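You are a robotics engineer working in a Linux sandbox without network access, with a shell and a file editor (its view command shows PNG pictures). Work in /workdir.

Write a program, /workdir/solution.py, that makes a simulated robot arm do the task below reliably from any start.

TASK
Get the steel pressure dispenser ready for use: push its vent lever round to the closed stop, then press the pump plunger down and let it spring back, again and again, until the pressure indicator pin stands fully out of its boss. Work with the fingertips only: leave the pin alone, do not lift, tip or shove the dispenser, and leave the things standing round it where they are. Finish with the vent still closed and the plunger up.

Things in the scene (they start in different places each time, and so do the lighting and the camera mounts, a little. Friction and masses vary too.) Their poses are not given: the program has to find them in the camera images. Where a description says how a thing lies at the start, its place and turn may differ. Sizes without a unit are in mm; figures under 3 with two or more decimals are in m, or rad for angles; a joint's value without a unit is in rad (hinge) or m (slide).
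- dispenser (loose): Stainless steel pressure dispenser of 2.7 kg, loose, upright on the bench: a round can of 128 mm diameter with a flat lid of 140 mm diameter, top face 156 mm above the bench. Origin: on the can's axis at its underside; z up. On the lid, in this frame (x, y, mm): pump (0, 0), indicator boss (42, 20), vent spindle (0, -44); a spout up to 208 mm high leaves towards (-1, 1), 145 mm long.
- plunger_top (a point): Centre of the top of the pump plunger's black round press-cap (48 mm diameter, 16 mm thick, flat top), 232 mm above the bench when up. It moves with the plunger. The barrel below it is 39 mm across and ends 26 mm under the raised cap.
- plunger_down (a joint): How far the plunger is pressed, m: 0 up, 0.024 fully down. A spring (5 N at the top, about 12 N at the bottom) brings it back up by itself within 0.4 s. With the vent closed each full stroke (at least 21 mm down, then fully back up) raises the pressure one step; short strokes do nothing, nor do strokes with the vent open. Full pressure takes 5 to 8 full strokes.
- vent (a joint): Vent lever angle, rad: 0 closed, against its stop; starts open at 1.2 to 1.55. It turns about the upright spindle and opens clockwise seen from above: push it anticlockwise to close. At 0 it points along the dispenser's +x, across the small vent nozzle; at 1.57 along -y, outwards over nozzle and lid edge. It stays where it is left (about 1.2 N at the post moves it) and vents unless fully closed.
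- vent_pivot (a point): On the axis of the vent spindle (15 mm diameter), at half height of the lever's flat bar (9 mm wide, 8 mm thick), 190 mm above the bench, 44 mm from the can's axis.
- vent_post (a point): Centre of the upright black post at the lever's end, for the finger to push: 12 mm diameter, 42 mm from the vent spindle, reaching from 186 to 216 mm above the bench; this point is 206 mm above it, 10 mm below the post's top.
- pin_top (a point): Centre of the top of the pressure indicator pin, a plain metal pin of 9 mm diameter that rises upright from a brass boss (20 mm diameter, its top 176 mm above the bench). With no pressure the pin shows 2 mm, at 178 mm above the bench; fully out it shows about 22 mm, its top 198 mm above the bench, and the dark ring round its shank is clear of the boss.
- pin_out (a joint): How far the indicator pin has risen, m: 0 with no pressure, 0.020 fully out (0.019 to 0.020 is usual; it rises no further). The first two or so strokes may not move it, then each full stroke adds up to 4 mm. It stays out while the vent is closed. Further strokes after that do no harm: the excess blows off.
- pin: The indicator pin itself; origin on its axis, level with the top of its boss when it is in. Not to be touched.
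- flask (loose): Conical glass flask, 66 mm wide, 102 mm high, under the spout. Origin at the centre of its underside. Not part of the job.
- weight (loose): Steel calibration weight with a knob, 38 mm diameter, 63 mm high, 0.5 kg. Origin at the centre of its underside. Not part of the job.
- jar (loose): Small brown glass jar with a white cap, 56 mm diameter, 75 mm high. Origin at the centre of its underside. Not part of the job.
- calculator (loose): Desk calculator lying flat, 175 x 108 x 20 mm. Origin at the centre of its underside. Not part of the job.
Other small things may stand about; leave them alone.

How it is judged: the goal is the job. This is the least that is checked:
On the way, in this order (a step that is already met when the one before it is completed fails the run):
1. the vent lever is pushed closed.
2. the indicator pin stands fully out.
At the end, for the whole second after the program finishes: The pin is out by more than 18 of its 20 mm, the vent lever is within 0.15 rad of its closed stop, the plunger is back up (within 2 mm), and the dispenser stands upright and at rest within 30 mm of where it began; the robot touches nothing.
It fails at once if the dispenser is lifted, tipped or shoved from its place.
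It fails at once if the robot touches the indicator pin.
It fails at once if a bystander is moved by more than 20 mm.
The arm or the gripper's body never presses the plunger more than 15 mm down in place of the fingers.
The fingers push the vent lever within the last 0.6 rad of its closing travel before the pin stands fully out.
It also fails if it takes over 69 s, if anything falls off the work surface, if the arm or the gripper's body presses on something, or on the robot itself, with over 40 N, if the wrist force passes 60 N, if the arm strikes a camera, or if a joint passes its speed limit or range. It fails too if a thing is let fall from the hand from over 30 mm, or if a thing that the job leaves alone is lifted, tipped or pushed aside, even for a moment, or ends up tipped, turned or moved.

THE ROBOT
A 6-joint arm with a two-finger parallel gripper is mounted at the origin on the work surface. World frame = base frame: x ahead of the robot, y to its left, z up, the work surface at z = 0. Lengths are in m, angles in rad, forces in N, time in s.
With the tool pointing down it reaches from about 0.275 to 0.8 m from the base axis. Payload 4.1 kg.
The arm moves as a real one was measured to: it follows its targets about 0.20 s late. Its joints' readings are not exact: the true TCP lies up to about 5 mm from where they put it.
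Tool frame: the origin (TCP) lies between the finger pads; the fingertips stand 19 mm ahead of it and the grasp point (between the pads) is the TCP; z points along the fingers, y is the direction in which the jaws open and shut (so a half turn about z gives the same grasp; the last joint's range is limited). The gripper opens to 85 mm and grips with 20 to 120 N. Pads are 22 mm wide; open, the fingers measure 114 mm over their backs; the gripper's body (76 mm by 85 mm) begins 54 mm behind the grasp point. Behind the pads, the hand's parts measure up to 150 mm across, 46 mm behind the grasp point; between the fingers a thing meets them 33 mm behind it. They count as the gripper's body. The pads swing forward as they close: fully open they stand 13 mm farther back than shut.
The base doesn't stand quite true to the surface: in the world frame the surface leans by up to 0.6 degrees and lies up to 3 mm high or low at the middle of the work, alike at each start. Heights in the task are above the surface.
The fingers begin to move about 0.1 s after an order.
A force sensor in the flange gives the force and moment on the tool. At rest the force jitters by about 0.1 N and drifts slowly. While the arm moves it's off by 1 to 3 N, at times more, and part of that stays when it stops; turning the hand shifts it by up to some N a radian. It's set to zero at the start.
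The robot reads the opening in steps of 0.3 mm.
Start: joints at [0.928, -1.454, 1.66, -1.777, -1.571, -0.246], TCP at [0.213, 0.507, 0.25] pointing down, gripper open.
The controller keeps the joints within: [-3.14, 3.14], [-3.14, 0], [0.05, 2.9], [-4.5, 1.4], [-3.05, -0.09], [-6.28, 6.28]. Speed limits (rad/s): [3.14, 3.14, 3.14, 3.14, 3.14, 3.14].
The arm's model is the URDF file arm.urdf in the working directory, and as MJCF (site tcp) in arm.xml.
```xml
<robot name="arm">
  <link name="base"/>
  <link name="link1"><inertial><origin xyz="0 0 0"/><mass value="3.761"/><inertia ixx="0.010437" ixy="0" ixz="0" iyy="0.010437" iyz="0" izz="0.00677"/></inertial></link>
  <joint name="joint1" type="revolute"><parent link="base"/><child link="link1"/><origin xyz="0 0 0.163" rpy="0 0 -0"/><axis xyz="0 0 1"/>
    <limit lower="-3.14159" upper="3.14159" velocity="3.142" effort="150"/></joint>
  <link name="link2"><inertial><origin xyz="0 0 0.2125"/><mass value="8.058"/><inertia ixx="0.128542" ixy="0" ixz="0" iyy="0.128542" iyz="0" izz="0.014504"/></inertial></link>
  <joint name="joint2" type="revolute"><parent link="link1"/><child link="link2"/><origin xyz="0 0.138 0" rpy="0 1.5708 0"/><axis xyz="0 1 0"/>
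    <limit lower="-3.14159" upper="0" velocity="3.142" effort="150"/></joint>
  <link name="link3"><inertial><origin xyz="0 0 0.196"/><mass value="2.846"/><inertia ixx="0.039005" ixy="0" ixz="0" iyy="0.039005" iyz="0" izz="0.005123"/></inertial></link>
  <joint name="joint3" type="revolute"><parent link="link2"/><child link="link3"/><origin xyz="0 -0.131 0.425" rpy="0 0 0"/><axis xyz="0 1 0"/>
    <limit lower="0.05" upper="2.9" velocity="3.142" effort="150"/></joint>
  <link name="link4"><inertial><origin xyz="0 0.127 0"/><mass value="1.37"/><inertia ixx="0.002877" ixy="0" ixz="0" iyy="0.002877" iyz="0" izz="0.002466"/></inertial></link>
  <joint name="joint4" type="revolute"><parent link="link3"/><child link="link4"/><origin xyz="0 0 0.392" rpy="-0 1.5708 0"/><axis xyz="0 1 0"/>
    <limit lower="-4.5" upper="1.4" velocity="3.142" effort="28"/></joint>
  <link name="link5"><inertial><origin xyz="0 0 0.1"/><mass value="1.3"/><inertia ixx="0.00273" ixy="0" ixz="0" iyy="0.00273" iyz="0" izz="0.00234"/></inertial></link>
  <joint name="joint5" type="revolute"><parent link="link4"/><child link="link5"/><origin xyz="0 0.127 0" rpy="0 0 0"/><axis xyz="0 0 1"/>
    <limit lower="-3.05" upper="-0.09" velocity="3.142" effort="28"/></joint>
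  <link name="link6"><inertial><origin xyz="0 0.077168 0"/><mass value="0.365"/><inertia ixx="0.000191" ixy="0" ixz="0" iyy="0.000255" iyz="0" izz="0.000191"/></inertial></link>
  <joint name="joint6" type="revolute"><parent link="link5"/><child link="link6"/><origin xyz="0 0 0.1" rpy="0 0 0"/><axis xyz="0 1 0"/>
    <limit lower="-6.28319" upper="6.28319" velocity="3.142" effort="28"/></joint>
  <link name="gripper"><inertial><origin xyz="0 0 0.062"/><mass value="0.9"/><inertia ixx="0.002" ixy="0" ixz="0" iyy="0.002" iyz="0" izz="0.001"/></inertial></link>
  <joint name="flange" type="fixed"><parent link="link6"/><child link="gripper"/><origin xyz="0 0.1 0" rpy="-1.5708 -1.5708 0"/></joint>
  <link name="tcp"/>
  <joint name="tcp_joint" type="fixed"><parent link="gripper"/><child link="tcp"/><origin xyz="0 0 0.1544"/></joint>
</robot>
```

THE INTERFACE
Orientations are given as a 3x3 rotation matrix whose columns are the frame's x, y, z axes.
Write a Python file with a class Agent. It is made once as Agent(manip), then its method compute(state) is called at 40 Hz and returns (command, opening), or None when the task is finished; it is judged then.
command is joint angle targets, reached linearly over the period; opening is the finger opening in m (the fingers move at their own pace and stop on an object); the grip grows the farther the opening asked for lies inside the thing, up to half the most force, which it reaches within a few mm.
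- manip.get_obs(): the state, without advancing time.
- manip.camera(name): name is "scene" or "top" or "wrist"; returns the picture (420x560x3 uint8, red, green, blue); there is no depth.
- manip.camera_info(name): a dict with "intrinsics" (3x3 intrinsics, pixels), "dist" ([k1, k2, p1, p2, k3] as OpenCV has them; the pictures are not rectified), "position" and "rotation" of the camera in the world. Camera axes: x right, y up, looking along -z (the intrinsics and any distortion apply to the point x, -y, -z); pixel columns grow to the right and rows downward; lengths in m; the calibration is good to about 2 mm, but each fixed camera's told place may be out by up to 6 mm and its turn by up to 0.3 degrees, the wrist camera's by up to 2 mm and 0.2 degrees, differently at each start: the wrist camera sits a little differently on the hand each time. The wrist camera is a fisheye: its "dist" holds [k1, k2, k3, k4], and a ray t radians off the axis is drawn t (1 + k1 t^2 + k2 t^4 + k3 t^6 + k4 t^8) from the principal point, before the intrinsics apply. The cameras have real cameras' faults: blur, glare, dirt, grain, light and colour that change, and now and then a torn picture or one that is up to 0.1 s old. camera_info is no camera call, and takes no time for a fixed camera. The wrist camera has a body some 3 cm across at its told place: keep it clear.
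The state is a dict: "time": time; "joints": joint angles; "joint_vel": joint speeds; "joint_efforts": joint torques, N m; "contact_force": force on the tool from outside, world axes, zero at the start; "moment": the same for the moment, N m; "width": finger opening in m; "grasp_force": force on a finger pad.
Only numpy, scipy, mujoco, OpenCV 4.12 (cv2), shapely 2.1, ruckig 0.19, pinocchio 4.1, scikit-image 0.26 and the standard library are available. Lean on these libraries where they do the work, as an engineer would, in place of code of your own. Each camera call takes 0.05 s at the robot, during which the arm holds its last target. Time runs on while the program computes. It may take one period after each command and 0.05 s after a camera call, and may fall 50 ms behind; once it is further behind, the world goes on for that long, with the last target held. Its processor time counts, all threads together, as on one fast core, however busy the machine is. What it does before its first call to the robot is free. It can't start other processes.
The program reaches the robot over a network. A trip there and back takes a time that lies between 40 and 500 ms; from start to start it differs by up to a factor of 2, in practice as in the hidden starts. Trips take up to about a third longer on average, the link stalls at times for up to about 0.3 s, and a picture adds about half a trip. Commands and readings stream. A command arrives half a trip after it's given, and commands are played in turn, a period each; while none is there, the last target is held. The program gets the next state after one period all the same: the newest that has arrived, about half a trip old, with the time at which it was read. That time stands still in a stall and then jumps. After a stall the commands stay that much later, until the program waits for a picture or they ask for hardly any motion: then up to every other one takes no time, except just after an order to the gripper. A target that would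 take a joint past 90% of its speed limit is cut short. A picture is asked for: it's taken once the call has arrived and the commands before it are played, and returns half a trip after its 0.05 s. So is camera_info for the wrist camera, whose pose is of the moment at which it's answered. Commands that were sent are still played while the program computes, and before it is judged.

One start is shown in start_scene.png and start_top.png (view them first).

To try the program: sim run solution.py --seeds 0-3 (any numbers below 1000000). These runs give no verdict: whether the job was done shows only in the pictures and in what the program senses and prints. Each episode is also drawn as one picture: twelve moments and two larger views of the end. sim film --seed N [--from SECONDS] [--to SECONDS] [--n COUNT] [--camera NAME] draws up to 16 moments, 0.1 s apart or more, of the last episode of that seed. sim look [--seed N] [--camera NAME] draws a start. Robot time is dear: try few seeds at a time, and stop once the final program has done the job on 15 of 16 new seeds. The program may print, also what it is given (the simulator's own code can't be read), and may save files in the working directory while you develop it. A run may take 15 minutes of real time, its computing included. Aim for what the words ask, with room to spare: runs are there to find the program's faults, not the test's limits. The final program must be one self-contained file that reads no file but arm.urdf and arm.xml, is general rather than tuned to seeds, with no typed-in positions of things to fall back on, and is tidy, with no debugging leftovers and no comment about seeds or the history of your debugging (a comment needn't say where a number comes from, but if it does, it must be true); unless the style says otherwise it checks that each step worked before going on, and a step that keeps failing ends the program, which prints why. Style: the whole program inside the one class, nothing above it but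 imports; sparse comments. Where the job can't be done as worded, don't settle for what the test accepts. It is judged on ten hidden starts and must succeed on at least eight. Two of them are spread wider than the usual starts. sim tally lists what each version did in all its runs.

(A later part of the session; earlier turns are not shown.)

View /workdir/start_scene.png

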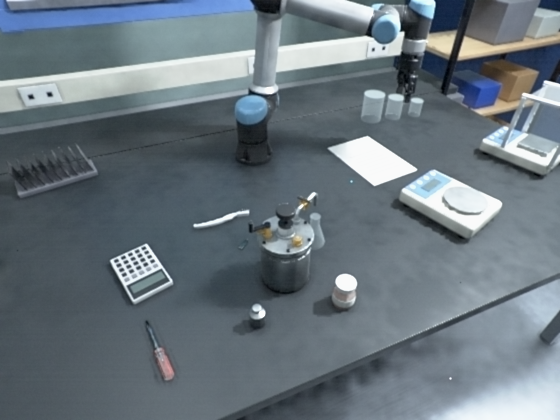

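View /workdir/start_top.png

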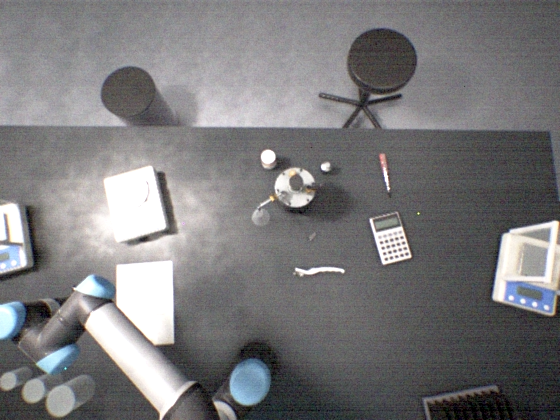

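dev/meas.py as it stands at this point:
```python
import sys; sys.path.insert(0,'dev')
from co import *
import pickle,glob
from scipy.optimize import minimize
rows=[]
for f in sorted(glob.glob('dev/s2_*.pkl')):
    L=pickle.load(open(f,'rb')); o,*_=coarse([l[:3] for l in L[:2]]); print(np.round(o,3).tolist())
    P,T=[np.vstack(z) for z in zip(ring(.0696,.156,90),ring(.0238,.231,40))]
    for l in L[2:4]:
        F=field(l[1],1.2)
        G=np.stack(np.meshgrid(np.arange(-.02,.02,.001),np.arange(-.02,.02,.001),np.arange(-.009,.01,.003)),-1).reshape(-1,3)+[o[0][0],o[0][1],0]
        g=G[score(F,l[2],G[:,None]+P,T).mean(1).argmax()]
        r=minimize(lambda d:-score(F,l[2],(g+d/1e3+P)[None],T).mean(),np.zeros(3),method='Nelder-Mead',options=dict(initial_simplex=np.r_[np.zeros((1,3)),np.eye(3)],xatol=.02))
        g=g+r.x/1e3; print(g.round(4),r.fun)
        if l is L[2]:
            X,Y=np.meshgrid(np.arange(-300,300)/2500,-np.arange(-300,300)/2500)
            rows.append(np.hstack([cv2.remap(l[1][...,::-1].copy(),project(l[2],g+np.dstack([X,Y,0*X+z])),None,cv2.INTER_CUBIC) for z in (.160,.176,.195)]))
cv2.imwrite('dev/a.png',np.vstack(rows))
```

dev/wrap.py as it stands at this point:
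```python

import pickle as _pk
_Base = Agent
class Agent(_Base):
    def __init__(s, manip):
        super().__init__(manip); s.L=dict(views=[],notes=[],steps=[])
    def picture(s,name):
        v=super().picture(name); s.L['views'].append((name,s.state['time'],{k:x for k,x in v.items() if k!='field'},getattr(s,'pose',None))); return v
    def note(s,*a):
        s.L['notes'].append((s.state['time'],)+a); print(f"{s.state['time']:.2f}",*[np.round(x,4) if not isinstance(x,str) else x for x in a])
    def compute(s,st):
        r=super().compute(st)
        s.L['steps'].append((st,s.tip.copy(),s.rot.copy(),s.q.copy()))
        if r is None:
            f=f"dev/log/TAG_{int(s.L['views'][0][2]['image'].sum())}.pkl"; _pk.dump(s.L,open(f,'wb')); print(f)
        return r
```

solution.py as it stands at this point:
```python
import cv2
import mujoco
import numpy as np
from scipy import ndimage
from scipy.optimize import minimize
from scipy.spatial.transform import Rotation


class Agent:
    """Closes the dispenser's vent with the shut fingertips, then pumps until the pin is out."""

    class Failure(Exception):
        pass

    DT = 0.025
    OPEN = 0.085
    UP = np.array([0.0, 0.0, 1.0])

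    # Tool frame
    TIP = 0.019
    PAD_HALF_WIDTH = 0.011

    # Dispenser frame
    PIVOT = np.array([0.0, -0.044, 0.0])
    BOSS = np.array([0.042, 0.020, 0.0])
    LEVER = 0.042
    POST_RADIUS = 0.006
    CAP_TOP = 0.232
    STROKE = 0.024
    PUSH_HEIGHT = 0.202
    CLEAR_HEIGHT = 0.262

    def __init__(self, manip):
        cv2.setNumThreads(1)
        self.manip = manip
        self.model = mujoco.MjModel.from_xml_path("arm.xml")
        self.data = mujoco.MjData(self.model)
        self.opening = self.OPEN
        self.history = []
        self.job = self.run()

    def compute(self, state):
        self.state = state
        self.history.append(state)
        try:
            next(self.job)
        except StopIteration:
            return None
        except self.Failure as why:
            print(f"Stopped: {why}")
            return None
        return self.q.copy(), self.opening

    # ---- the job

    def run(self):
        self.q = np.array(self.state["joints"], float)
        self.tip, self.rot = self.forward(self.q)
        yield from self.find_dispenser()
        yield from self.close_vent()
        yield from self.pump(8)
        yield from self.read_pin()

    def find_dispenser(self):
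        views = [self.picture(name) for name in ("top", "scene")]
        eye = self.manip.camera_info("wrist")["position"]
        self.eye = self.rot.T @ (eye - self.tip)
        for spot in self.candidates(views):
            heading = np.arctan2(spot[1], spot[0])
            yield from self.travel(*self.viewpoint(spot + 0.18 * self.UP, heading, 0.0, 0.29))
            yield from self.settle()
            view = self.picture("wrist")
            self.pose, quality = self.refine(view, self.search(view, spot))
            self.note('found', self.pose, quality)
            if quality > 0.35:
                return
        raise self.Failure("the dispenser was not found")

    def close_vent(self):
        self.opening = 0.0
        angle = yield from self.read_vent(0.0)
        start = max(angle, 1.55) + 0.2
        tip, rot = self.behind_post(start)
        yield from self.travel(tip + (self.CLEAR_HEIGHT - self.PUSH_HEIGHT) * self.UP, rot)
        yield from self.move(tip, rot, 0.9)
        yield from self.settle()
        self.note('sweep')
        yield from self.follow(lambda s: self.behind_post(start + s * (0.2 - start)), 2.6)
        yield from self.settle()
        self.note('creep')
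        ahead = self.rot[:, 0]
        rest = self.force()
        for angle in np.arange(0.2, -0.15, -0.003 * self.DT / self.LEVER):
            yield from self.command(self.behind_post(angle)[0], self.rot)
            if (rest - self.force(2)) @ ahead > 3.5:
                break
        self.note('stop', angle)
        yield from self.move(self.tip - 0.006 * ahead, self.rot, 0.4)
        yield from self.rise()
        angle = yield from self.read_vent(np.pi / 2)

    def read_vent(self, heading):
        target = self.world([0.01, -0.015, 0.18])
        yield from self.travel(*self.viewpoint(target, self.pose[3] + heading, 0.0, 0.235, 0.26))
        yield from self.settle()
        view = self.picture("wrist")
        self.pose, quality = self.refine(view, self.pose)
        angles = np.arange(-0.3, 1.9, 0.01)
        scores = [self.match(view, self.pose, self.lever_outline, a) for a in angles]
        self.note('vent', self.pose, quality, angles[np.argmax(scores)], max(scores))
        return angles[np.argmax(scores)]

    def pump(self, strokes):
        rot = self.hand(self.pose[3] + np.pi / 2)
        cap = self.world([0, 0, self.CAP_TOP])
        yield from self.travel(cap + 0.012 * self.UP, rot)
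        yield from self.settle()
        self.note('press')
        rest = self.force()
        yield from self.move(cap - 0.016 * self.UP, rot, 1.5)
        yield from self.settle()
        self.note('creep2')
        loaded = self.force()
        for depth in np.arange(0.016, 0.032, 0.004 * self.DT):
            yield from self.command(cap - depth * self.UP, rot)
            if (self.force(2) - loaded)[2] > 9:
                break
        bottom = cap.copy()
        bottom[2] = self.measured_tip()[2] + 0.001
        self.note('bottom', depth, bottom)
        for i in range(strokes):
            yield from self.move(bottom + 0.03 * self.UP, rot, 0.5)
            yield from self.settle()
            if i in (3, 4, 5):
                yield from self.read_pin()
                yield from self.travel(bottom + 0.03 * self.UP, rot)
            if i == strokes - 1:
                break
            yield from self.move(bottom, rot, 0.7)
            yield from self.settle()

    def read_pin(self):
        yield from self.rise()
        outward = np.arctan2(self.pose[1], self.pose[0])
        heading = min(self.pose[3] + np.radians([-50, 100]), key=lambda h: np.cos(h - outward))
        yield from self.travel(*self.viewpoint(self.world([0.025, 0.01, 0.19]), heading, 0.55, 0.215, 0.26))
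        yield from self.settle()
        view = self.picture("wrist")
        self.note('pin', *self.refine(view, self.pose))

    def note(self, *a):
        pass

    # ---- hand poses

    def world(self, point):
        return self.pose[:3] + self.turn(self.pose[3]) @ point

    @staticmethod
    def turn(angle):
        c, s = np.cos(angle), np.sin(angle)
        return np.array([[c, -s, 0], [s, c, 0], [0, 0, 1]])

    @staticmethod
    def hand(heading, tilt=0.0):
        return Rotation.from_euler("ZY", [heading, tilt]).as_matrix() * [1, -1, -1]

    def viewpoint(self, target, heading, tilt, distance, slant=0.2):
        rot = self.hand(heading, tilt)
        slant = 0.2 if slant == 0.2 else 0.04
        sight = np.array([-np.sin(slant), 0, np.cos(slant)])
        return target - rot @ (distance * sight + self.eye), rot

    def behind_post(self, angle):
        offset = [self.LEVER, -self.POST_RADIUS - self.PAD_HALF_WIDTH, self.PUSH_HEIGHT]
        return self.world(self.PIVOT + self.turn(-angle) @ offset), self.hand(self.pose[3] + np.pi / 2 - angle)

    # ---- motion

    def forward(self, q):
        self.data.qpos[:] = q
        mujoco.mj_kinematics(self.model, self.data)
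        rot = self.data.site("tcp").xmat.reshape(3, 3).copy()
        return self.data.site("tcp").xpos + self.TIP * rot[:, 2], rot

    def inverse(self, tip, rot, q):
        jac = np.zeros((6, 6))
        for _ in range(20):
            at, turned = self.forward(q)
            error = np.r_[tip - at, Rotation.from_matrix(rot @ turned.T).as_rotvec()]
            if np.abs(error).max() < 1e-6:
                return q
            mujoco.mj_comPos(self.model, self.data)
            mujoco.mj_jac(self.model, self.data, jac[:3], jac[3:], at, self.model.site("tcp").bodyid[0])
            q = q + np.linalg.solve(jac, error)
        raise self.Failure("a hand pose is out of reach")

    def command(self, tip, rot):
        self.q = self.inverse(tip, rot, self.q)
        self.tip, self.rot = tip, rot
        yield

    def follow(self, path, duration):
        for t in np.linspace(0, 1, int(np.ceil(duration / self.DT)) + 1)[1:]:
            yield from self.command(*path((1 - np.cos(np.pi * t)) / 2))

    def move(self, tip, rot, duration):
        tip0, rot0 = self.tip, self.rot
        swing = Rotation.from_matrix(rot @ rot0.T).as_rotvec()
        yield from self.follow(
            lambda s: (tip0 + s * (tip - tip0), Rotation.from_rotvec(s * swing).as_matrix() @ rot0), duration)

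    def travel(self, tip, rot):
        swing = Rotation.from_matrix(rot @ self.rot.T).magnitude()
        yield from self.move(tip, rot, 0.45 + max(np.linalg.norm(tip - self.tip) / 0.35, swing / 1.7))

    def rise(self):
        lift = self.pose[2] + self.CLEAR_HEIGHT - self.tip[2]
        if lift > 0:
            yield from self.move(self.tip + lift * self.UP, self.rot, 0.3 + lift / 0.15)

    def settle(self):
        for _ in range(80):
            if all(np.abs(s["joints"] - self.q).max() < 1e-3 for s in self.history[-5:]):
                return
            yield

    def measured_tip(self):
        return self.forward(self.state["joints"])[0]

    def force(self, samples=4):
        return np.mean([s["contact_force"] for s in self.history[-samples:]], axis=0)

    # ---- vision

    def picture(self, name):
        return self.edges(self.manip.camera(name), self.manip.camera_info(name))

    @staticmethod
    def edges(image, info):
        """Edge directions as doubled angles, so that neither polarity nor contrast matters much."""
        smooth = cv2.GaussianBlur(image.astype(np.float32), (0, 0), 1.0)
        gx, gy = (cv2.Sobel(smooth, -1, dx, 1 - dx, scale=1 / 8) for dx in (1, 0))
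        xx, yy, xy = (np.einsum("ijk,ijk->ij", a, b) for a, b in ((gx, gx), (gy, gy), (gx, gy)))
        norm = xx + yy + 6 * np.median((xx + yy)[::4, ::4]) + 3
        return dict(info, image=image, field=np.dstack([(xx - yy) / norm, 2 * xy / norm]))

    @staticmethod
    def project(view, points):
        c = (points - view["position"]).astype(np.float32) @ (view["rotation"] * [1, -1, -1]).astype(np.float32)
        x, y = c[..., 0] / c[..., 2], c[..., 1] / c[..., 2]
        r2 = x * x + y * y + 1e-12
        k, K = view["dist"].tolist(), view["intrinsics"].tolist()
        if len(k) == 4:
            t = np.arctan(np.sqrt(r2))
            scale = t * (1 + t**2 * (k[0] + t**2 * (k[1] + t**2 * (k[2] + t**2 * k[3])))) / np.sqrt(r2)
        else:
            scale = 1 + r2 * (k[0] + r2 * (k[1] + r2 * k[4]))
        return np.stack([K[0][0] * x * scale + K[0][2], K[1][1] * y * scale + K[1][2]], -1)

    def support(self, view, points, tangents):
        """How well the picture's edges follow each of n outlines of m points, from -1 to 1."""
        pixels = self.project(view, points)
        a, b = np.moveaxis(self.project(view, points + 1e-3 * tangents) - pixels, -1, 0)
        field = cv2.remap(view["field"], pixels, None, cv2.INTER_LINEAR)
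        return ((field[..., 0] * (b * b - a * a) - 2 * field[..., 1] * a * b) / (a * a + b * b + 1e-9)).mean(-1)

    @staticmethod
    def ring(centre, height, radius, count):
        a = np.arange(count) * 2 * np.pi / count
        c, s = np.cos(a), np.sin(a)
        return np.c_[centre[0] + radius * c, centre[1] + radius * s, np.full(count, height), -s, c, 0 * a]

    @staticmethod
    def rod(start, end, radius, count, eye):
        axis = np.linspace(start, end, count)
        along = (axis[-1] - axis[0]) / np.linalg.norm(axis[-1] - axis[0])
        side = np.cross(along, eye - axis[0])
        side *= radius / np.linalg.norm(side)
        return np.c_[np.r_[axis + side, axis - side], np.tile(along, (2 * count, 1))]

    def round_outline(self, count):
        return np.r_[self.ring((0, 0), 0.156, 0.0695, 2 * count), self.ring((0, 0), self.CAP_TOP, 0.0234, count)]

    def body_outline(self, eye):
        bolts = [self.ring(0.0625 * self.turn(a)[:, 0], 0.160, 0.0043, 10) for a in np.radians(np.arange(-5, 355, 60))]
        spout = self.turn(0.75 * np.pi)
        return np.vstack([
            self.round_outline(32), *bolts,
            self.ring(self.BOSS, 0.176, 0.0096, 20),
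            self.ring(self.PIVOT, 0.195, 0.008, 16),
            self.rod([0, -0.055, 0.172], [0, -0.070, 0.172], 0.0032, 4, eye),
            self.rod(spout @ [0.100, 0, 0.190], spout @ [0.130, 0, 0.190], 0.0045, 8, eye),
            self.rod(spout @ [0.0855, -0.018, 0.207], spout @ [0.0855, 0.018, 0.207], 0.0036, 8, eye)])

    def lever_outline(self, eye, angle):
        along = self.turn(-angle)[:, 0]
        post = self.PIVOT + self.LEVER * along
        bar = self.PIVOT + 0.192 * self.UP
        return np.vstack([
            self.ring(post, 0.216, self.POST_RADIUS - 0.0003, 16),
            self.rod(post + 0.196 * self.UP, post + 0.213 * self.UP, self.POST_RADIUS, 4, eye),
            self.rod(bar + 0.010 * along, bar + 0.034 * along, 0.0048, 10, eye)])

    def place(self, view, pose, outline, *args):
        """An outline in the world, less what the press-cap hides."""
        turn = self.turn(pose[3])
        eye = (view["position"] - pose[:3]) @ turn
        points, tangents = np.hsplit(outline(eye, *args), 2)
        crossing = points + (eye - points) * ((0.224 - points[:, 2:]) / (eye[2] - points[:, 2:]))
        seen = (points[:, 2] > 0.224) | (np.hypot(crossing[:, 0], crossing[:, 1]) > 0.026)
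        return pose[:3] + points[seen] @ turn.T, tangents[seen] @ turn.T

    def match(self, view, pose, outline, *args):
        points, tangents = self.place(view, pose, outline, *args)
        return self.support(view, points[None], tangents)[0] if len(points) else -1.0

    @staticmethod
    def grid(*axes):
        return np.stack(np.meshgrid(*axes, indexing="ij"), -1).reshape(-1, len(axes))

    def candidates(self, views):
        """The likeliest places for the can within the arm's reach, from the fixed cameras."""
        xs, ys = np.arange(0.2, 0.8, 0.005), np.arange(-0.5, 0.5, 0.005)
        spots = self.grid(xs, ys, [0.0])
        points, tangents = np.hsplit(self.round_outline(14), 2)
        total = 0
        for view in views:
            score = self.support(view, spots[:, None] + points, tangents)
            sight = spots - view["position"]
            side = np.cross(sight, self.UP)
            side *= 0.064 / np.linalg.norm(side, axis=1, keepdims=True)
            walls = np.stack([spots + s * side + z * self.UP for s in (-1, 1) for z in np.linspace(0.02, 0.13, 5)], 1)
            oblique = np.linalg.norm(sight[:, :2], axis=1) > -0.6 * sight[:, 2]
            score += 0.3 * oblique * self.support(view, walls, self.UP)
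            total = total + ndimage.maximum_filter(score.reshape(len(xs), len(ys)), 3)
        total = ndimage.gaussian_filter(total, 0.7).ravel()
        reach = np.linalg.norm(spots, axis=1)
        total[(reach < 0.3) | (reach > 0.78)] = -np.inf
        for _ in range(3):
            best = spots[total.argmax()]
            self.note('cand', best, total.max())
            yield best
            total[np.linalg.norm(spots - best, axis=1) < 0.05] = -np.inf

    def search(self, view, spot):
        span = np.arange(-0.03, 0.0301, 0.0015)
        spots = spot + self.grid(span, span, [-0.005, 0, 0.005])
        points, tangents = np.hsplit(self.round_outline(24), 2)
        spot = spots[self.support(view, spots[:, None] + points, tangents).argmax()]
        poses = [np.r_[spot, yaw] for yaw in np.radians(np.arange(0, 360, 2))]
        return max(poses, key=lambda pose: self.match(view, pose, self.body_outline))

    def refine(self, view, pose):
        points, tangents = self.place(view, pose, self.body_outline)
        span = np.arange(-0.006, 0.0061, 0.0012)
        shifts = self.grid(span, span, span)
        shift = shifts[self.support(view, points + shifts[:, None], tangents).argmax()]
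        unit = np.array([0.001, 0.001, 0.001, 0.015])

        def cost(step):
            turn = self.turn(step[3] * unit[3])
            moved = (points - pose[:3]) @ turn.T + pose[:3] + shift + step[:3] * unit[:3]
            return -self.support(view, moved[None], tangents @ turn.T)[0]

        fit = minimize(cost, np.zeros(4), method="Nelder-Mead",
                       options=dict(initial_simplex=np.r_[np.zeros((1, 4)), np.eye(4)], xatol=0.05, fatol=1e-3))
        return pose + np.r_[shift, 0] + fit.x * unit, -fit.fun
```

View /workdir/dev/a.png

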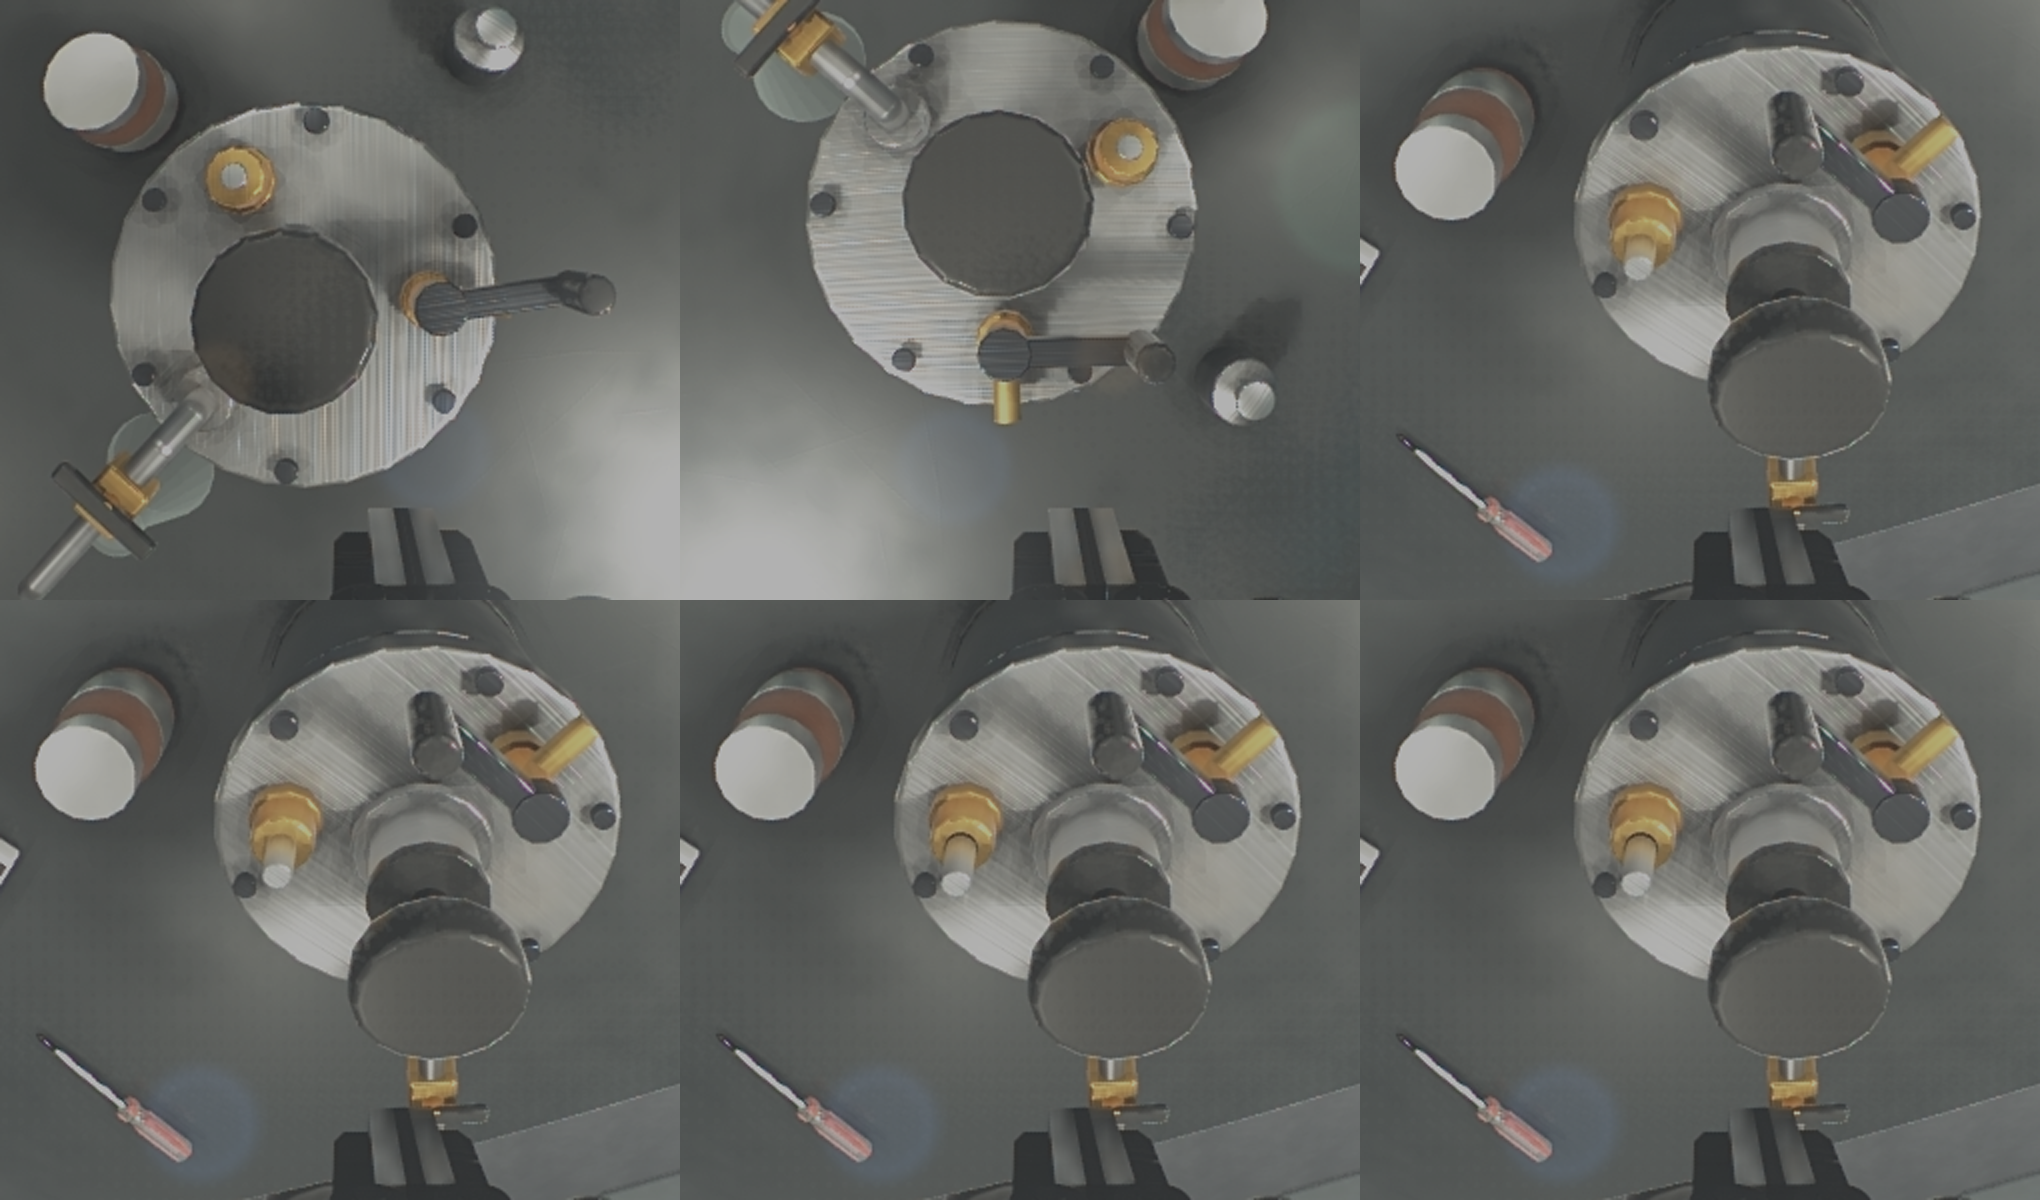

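```bash
cd /workdir; cat > dev/pin.py <<'E'
import sys,pickle,numpy as np,cv2,glob
sys.path.insert(0,'.')
from solution import Agent
a=Agent(None)
def pin(eye,h):
    B=a.BOSS; return np.vstack([a.ring(B,.178+h,.0043,24)])
L=pickle.load(open('dev/log/a_80106912.pkl','rb')); V=[(a.edges(v[2]['image'],v[2]),v[3]) for v in L['views'][5:8]]
for f,p,k in zip(sorted(glob.glob('dev/s2_*.pkl')),([.5633,-.0152,.0015,4.737],[.4983,-.1463,-.001,3.524],[.5595,-.1035,-.001,5.626]),(6,4,5)):
    l=pickle.load(open(f,'rb'))[k]; V.append((a.edges(l[1],l[2]),np.array(p)))
ims=[]
for v,p in V:
    p,q=a.refine(v,p); a.pose=p; H=np.arange(-.002,.0241,.001)
    print(np.round([a.match(v,p,pin,h) for h in H],1))
    u=a.project(v,a.world(a.BOSS+[0,0,.183])).astype(int)
    ims.append(cv2.resize(v['image'][u[1]-40:u[1]+40,u[0]-30:u[0]+30,::-1],None,fx=5,fy=5,interpolation=cv2.INTER_CUBIC))
cv2.imwrite('dev/a.png',np.hstack(ims))
E
python dev/pin.py
```

View /workdir/dev/a.png

```text
[ 0.2  0.4  0.4  0.4  0.3  0.4  0.5  0.5  0.5  0.5  0.5  0.5  0.7  0.8
  0.9  0.8  0.5  0.2  0.1  0.  -0.2 -0.2 -0.2 -0.2 -0.1 -0.  -0. ]
[ 0.2  0.3  0.4  0.4  0.4  0.6  0.6  0.6  0.5  0.4  0.3  0.3  0.3  0.2
  0.2  0.3  0.5  0.8  0.8  0.8  0.5  0.1  0.  -0.  -0.1 -0.2 -0.2]
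[0.3 0.3 0.3 0.4 0.5 0.5 0.5 0.5 0.6 0.5 0.4 0.3 0.2 0.1 0.1 0.1 0.1 0.1
 0.2 0.3 0.6 0.7 0.7 0.5 0.3 0.1 0. ]
[ 0.7  0.9  0.9  0.8  0.4  0.3  0.2 -0.  -0.2 -0.2 -0.2 -0.2 -0.2 -0.1
  0.1  0.1  0.  -0.  -0.  -0.  -0.  -0.   0.   0.   0.  -0.  -0.1]
[ 0.8  0.9  0.9  0.9  0.8  0.6  0.4  0.3  0.2  0.1  0.  -0.  -0.1 -0.2
 -0.3 -0.3 -0.2 -0.1 -0.1 -0.1 -0.   0.1  0.1  0.3  0.3  0.3  0.3]
[ 0.2  0.6  0.9  0.9  0.9  0.6  0.2 -0.2 -0.3 -0.2 -0.1  0.   0.1  0.2
  0.  -0.1 -0.1 -0.2 -0.2 -0.1 -0.  -0.  -0.   0.1  0.2  0.1  0. ]
```

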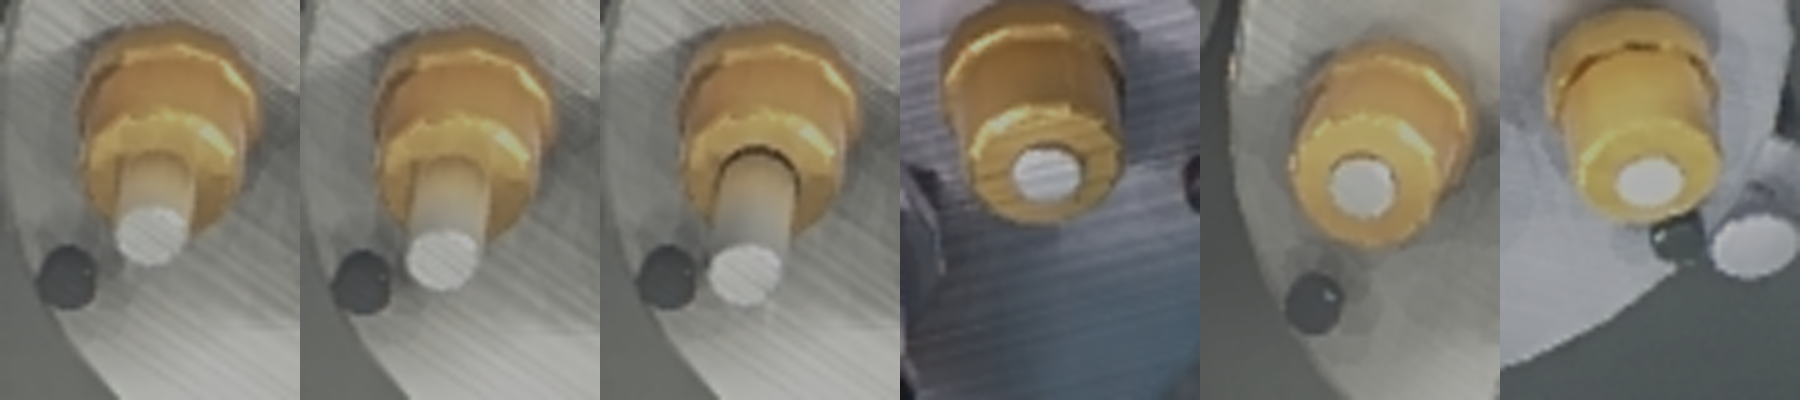

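```bash
cd /workdir; python - <<'E'
s=open('solution.py').read()
vision=s[s.index('    # ---- vision'):]
head='''import cv2
import mujoco
import numpy as np
from scipy import ndimage
from scipy.optimize import minimize
from scipy.spatial.transform import Rotation


class Agent:
    """Pushes the dispenser's vent closed with the shut fingertips, then pumps until the pin is out.

    A hand pose is (fingertip x, y, z, heading, tilt); the dispenser's pose is (x, y, z, yaw).
    """

    class Failure(Exception):
        pass

    DT = 0.025
    LAST_STROKE_TIME = 59.0
    UP = np.array([0.0, 0.0, 1.0])
    GOOD_FIT = 0.4

    TIP = 0.019
    PAD_HALF_WIDTH = 0.011
    MOMENT_ARM = 0.273

    PIVOT = np.array([0.0, -0.044, 0.0])
    BOSS = np.array([0.042, 0.020, 0.0])
    LEVER = 0.042
    POST_RADIUS = 0.006
    CAP_TOP = 0.232
    STROKE = 0.024
    MOST_STROKES = 8
    PUSH_HEIGHT = 0.204
    CLEAR_HEIGHT = 0.260

    def __init__(self, manip):
        cv2.setNumThreads(1)
        self.manip = manip
        self.model = mujoco.MjModel.from_xml_path("arm.xml")
        self.data = mujoco.MjData(self.model)
        self.opening = 0.085
        self.history = []
        self.job = self.run()

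    def compute(self, state):
        self.state = state
        if not self.history or state["time"] > self.history[-1]["time"]:
            self.history.append(state)
        return next(self.job, None)

    def note(self, *a):
        pass

    # ---- the job

    def run(self):
        self.q = np.array(self.state["joints"], float)
        tip, rot = self.forward(self.q)
        self.hand = np.r_[tip, np.arctan2(rot[1, 0], rot[0, 0]), 0.0]
        self.eye = (self.manip.camera_info("wrist")["position"] - tip) @ rot
        try:
            yield from self.find_dispenser()
            yield from self.close_vent()
            yield from self.pressurise()
            print("Done: vent closed, pin out, plunger up.")
        except self.Failure as why:
            print(f"Stopped: {why}.")
            yield from self.rise()
            yield from self.settle()

    def find_dispenser(self):
        """Takes a pose only once two wrist pictures from different places agree on it."""
        for spot in self.candidates([self.picture("top"), self.picture("scene")]):
            yield from self.look(spot + 0.18 * self.UP, np.arctan2(spot[1], spot[0]), 0.0, 0.29, 0.2)
            first, fit = self.search(self.picture("wrist"), spot)
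            self.note('first', first, fit)
            if fit < 0.75 * self.GOOD_FIT:
                continue
            self.opening = 0.0
            for turn in (0.0, 0.7, -0.7):
                yield from self.look(first[:3] + 0.18 * self.UP, first[3] + turn, 0.0, 0.24, 0.04)
                second, fit = self.search(self.picture("wrist"), first[:3])
                self.note('second', second, fit)
                gap = np.r_[second[:3] - first[:3], self.wrap(second[3] - first[3])]
                if fit > self.GOOD_FIT and np.linalg.norm(gap[:3]) < 0.012 and abs(gap[3]) < 0.08:
                    self.pose = first + 0.5 * gap
                    return
                first = second
        raise self.Failure("the dispenser was not found")

    def close_vent(self):
        for _ in range(3):
            closed = yield from self.push_lever()
            yield from self.rise()
            if closed:
                return
        raise self.Failure("the vent lever did not reach its stop")

    def push_lever(self):
        start, pause = 1.82, 0.3
        hand = self.behind_post(start)
        yield from self.travel(self.shifted(hand, (self.CLEAR_HEIGHT - self.PUSH_HEIGHT) * self.UP))
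        yield from self.move(hand, 0.9, guarded=True)
        self.note('sweep')
        yield from self.follow(lambda s: self.behind_post(start + s * (pause - start)), 3.2, guarded=True)
        yield from self.settle()

        # The picture tells how far the stop really is, so that only the last bit has to be felt out.
        angle = self.read_lever()
        seen = angle is not None and abs(angle - pause) < 0.17
        yield from self.move(self.behind_post(pause - angle + 0.06 if seen else 0.15), 0.7, guarded=True)
        yield from self.settle()
        ahead = self.turn(self.hand[3])[:, 0]
        limit = min(self.push(4) + 0.8, 3.0)
        self.note('creep', self.push(4))
        felt = yield from self.creep(ahead, 0.012, lambda: self.push(2) > limit)
        self.note('stop', felt, self.push(2))
        yield from self.move(self.shifted(self.hand, -0.004 * ahead), 0.15)
        yield from self.settle()
        angle = self.read_lever()
        return felt and (angle is None or angle < 0.08)

    def pressurise(self):
        strokes = self.MOST_STROKES
        for _ in range(3):
            yield from self.pump(strokes)
            rise = yield from self.read_pin()
            if rise is not None and rise > 0.018:
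                return
            leaking = rise is not None and rise < 0.003
            if self.state["time"] > self.LAST_STROKE_TIME - (20 if leaking else 7):
                break
            if leaking:
                yield from self.close_vent()
            strokes = self.MOST_STROKES if leaking else 4
        raise self.Failure("the pin could not be seen" if rise is None else f"the pin is out only {rise * 1000:.0f} mm")

    def pump(self, strokes):
        cap = np.r_[self.world(self.CAP_TOP * self.UP), self.pose[3] + np.pi / 2, 0.0]
        yield from self.travel(self.shifted(cap, 0.013 * self.UP))
        yield from self.settle()
        free = self.force()[2]
        bottom, sag = yield from self.find_bottom(cap, free)
        raised = self.shifted(cap, (bottom + self.STROKE + 0.005 - cap[2]) * self.UP)
        pressed = self.shifted(cap, (bottom - sag + 0.0006 - cap[2]) * self.UP)
        done, missed = 1, 0
        while True:
            yield from self.move(raised, 0.4)
            yield from self.wait(lambda: self.measured()[2] > bottom + self.STROKE + 0.002)
            if done >= strokes or self.state["time"] > self.LAST_STROKE_TIME:
                break
            yield from self.move(pressed, 0.5)
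            full = yield from self.wait(lambda: self.measured()[2] < bottom + 0.002 and self.force(2)[2] - free > 6)
            self.note('stroke', full, self.force(2)[2] - free)
            done, missed = done + full, missed + (not full)
            if missed > 2:
                raise self.Failure("the plunger keeps falling short of a full stroke")
        yield from self.rise()

    def find_bottom(self, cap, free):
        """Makes the first stroke by feel. Returns the bottom's height and how far the arm gives there."""
        yield from self.move(self.shifted(cap, -0.011 * self.UP), 0.8)
        yield from self.settle()
        if self.force()[2] - free < 3.5:
            raise self.Failure("the plunger was not felt where it was seen")
        touch = next(s for s in reversed(self.history) if s["contact_force"][2] - free < 2.5)
        top = self.forward(touch["joints"])[0][2]
        yield from self.move(self.shifted(cap, (top - self.STROKE + 0.001 - cap[2]) * self.UP), 0.4)
        yield from self.settle()
        sag = self.measured()[2] - self.hand[2]
        limit = min(self.force()[2] + 3.0, free + 20)
        if not (yield from self.creep(-self.UP, 0.009, lambda: self.force(2)[2] > limit)):
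            raise self.Failure("the plunger's bottom stop was not felt")
        self.note('bottom', top - cap[2], top - self.measured()[2], sag, limit - free)
        return self.measured()[2], np.clip(sag, 0.0, 0.0015)

    def read_lever(self):
        view, pose = self.inspect()
        if view is None:
            return None
        angle, fit = self.gauge(view, pose, self.lever_outline, np.arange(-0.2, 1.7, 0.01))
        self.note('lever', angle, fit)
        return angle if fit > 0.3 else None

    def read_pin(self):
        """How far the pin is out, or None. Looks aslant, from a side that the arm reaches easily."""
        outward = np.arctan2(self.pose[1], self.pose[0])
        headings = sorted(self.pose[3] + np.radians([-65, -40, 85, 110]), key=lambda h: np.cos(h - outward))
        rise = None
        for heading in headings[:2]:
            yield from self.look(self.world([0.025, 0.01, 0.19]), heading, 0.55, 0.215, 0.06)
            view, pose = self.inspect()
            if view is None:
                continue
            depth, fit = self.gauge(view, pose, self.cap_outline, np.arange(-0.002, self.STROKE, 0.001))
            self.note('cap', depth, fit)
            if fit > 0.5 and depth > 0.004:
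                raise self.Failure("the plunger has not come back up")
            height, fit = self.gauge(view, pose, self.pin_outline, np.arange(-0.002, 0.0225, 0.0005))
            self.note('pin', height, fit)
            if fit > 0.45:
                rise = height
                if rise > 0.018:
                    break
        return rise

    # ---- hand poses

    @staticmethod
    def wrap(angle):
        return (angle + np.pi) % (2 * np.pi) - np.pi

    @staticmethod
    def turn(angle):
        c, s = np.cos(angle), np.sin(angle)
        return np.array([[c, -s, 0], [s, c, 0], [0, 0, 1]])

    @staticmethod
    def tool_axes(heading, tilt):
        return Rotation.from_euler("ZY", [heading, tilt]).as_matrix() * [1, -1, -1]

    @staticmethod
    def shifted(hand, offset):
        return hand + np.r_[offset, 0, 0]

    def world(self, point):
        return self.pose[:3] + self.turn(self.pose[3]) @ point

    def behind_post(self, angle):
        """The side of the shut pads square against the post of a lever at this angle."""
        offset = [self.LEVER, -self.POST_RADIUS - self.PAD_HALF_WIDTH, self.PUSH_HEIGHT]
        return np.r_[self.world(self.PIVOT + self.turn(-angle) @ offset), self.pose[3] + np.pi / 2 - angle, 0.0]

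    def look(self, target, heading, tilt, distance, slant):
        """Puts the target on the wrist camera's ray that leans by slant towards the fingers."""
        sight = distance * np.array([-np.sin(slant), 0, np.cos(slant)])
        yield from self.travel(np.r_[target - self.tool_axes(heading, tilt) @ (self.eye + sight), heading, tilt])
        yield from self.settle()

    # ---- motion and touch

    def forward(self, q):
        self.data.qpos[:] = q
        mujoco.mj_kinematics(self.model, self.data)
        rot = self.data.site("tcp").xmat.reshape(3, 3).copy()
        return self.data.site("tcp").xpos + self.TIP * rot[:, 2], rot

    def inverse(self, hand):
        q, goal, jac = self.q, self.tool_axes(*hand[3:]), np.zeros((6, 6))
        for _ in range(20):
            tip, rot = self.forward(q)
            error = np.r_[hand[:3] - tip, Rotation.from_matrix(goal @ rot.T).as_rotvec()]
            if np.abs(error).max() < 1e-6 and np.all(np.diff(np.c_[self.model.jnt_range[:, 0], q, self.model.jnt_range[:, 1]]) > 0.05):
                return q
            mujoco.mj_comPos(self.model, self.data)
            mujoco.mj_jac(self.model, self.data, jac[:3], jac[3:], tip, self.model.site("tcp").bodyid[0])
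            q = q + np.linalg.solve(jac, error)
        raise self.Failure("a hand pose is out of reach")

    def command(self, hand):
        self.q, self.hand = self.inverse(hand), hand
        return self.q.copy(), self.opening

    def follow(self, path, duration, guarded=False):
        before = self.force()
        for t in np.linspace(0, 1, int(np.ceil(duration / self.DT)) + 1)[1:]:
            if guarded and np.linalg.norm(self.force() - before) > 14:
                raise self.Failure("the fingers ran into something")
            yield self.command(path((1 - np.cos(np.pi * t)) / 2))

    def move(self, hand, duration, guarded=False):
        start = self.hand
        yield from self.follow(lambda s: start + s * (hand - start), duration, guarded)

    def travel(self, hand):
        step = hand - self.hand
        yield from self.move(hand, 0.45 + max(np.linalg.norm(step[:3]) / 0.35, np.linalg.norm(step[3:]) / 1.6))

    def rise(self):
        lift = self.CLEAR_HEIGHT - self.hand[2]
        if lift > 0:
            yield from self.move(self.shifted(self.hand, lift * self.UP), 0.3 + lift / 0.15)

    def creep(self, direction, reach, felt):
        """Edges on until felt(), never far ahead of the readings, so that a late one costs little force."""
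        start, origin, gone = self.hand, self.measured(), 0.0
        for _ in range(400):
            if felt():
                return True
            if gone > reach:
                break
            gone = np.clip((self.measured() - origin) @ direction + 0.0008, gone, gone + 0.002 * self.DT)
            yield self.command(self.shifted(start, gone * direction))
        return False

    def wait(self, ready):
        for _ in range(80):
            if ready():
                return True
            yield self.q.copy(), self.opening
        return False

    def settle(self):
        yield from self.wait(lambda: np.abs(self.state["joints"] - self.q).max() < 0.004
                             and np.abs(self.state["joint_vel"]).max() < 0.006)

    def measured(self):
        return self.forward(self.state["joints"])[0]

    def force(self, samples=4):
        return np.mean([s["contact_force"] for s in self.history[-samples:]], axis=0)

    def push(self, samples):
        """The fingertips' push along the heading, from the moment, which is steadier than the force."""
        moment = np.mean([s["moment"] for s in self.history[-samples:]], axis=0)
        return moment @ self.turn(self.hand[3])[:, 1] / self.MOMENT_ARM

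'''
vision=vision.replace('''        return self.edges(self.manip.camera(name), self.manip.camera_info(name))
''','''        return self.edges(self.manip.camera(name), self.manip.camera_info(name))

    def inspect(self):
        for _ in range(3):
            view = self.picture("wrist")
            pose, fit = self.refine(view, self.pose)
            self.note('inspect', pose - self.pose, fit)
            if fit > self.GOOD_FIT:
                return view, pose
        return None, None
''').replace('''    def place(self''','''    def pin_outline(self, eye, rise):
        return self.ring(self.BOSS, 0.178 + rise, 0.0043, 24)

    def cap_outline(self, eye, depth):
        return self.ring((0, 0), self.CAP_TOP - depth, 0.0234, 40)

    def place(self''').replace('''(points[:, 2] > 0.224) |''','''(points[:, 2] > 0.207) |''').replace('''    @staticmethod
    def grid''','''    def gauge(self, view, pose, outline, values):
        fits = ndimage.gaussian_filter1d([self.match(view, pose, outline, value) for value in values], 1.5)
        return values[fits.argmax()], fits.max()

    @staticmethod
    def grid''').replace('''        poses = [np.r_[spot, yaw] for yaw in np.radians(np.arange(0, 360, 2))]
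        return max(poses, key=lambda pose: self.match(view, pose, self.body_outline))
''','''        # The yaw is kept within half a turn of the arm's own direction, for the last joint's range.
        poses = [np.r_[spot, np.arctan2(spot[1], spot[0]) + yaw] for yaw in np.radians(np.arange(-200, 160, 2))]
        return self.refine(view, max(poses, key=lambda pose: self.match(view, pose, self.body_outline)))
''').replace("(reach < 0.3)","(reach < 0.33)")
open('solution.py','w').write(head+vision)
w=open('dev/wrap.py').read().replace("(st,s.tip.copy(),s.rot.copy(),s.q.copy())","(st,s.hand[:3].copy(),s.tool_axes(*s.hand[3:]),s.q.copy())").replace("np.round(x,4) if not isinstance(x,str) else x","np.round(np.asarray(x,float),4).tolist() if not isinstance(x,str) else x")
open('dev/wrap.py','w').write(w)
E
python - <<'E'
import numpy as np
from solution import Agent
a=Agent(None); eye=np.array([.0644,-.01155,-.1422])
for z,tilt,d,sl in ((.18,0,.29,.2),(.18,0,.24,.04),(.19,.55,.215,.06)):
    print(np.array([0,0,z])-a.tool_axes(0,tilt)@(eye+d*np.array([-np.sin(sl),0,np.cos(sl)])))
E
```

```text
[-0.00678589 -0.01155     0.32201931]
[-0.05480256 -0.01155     0.27760803]
[-0.0060622  -0.01155     0.27865639]
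```

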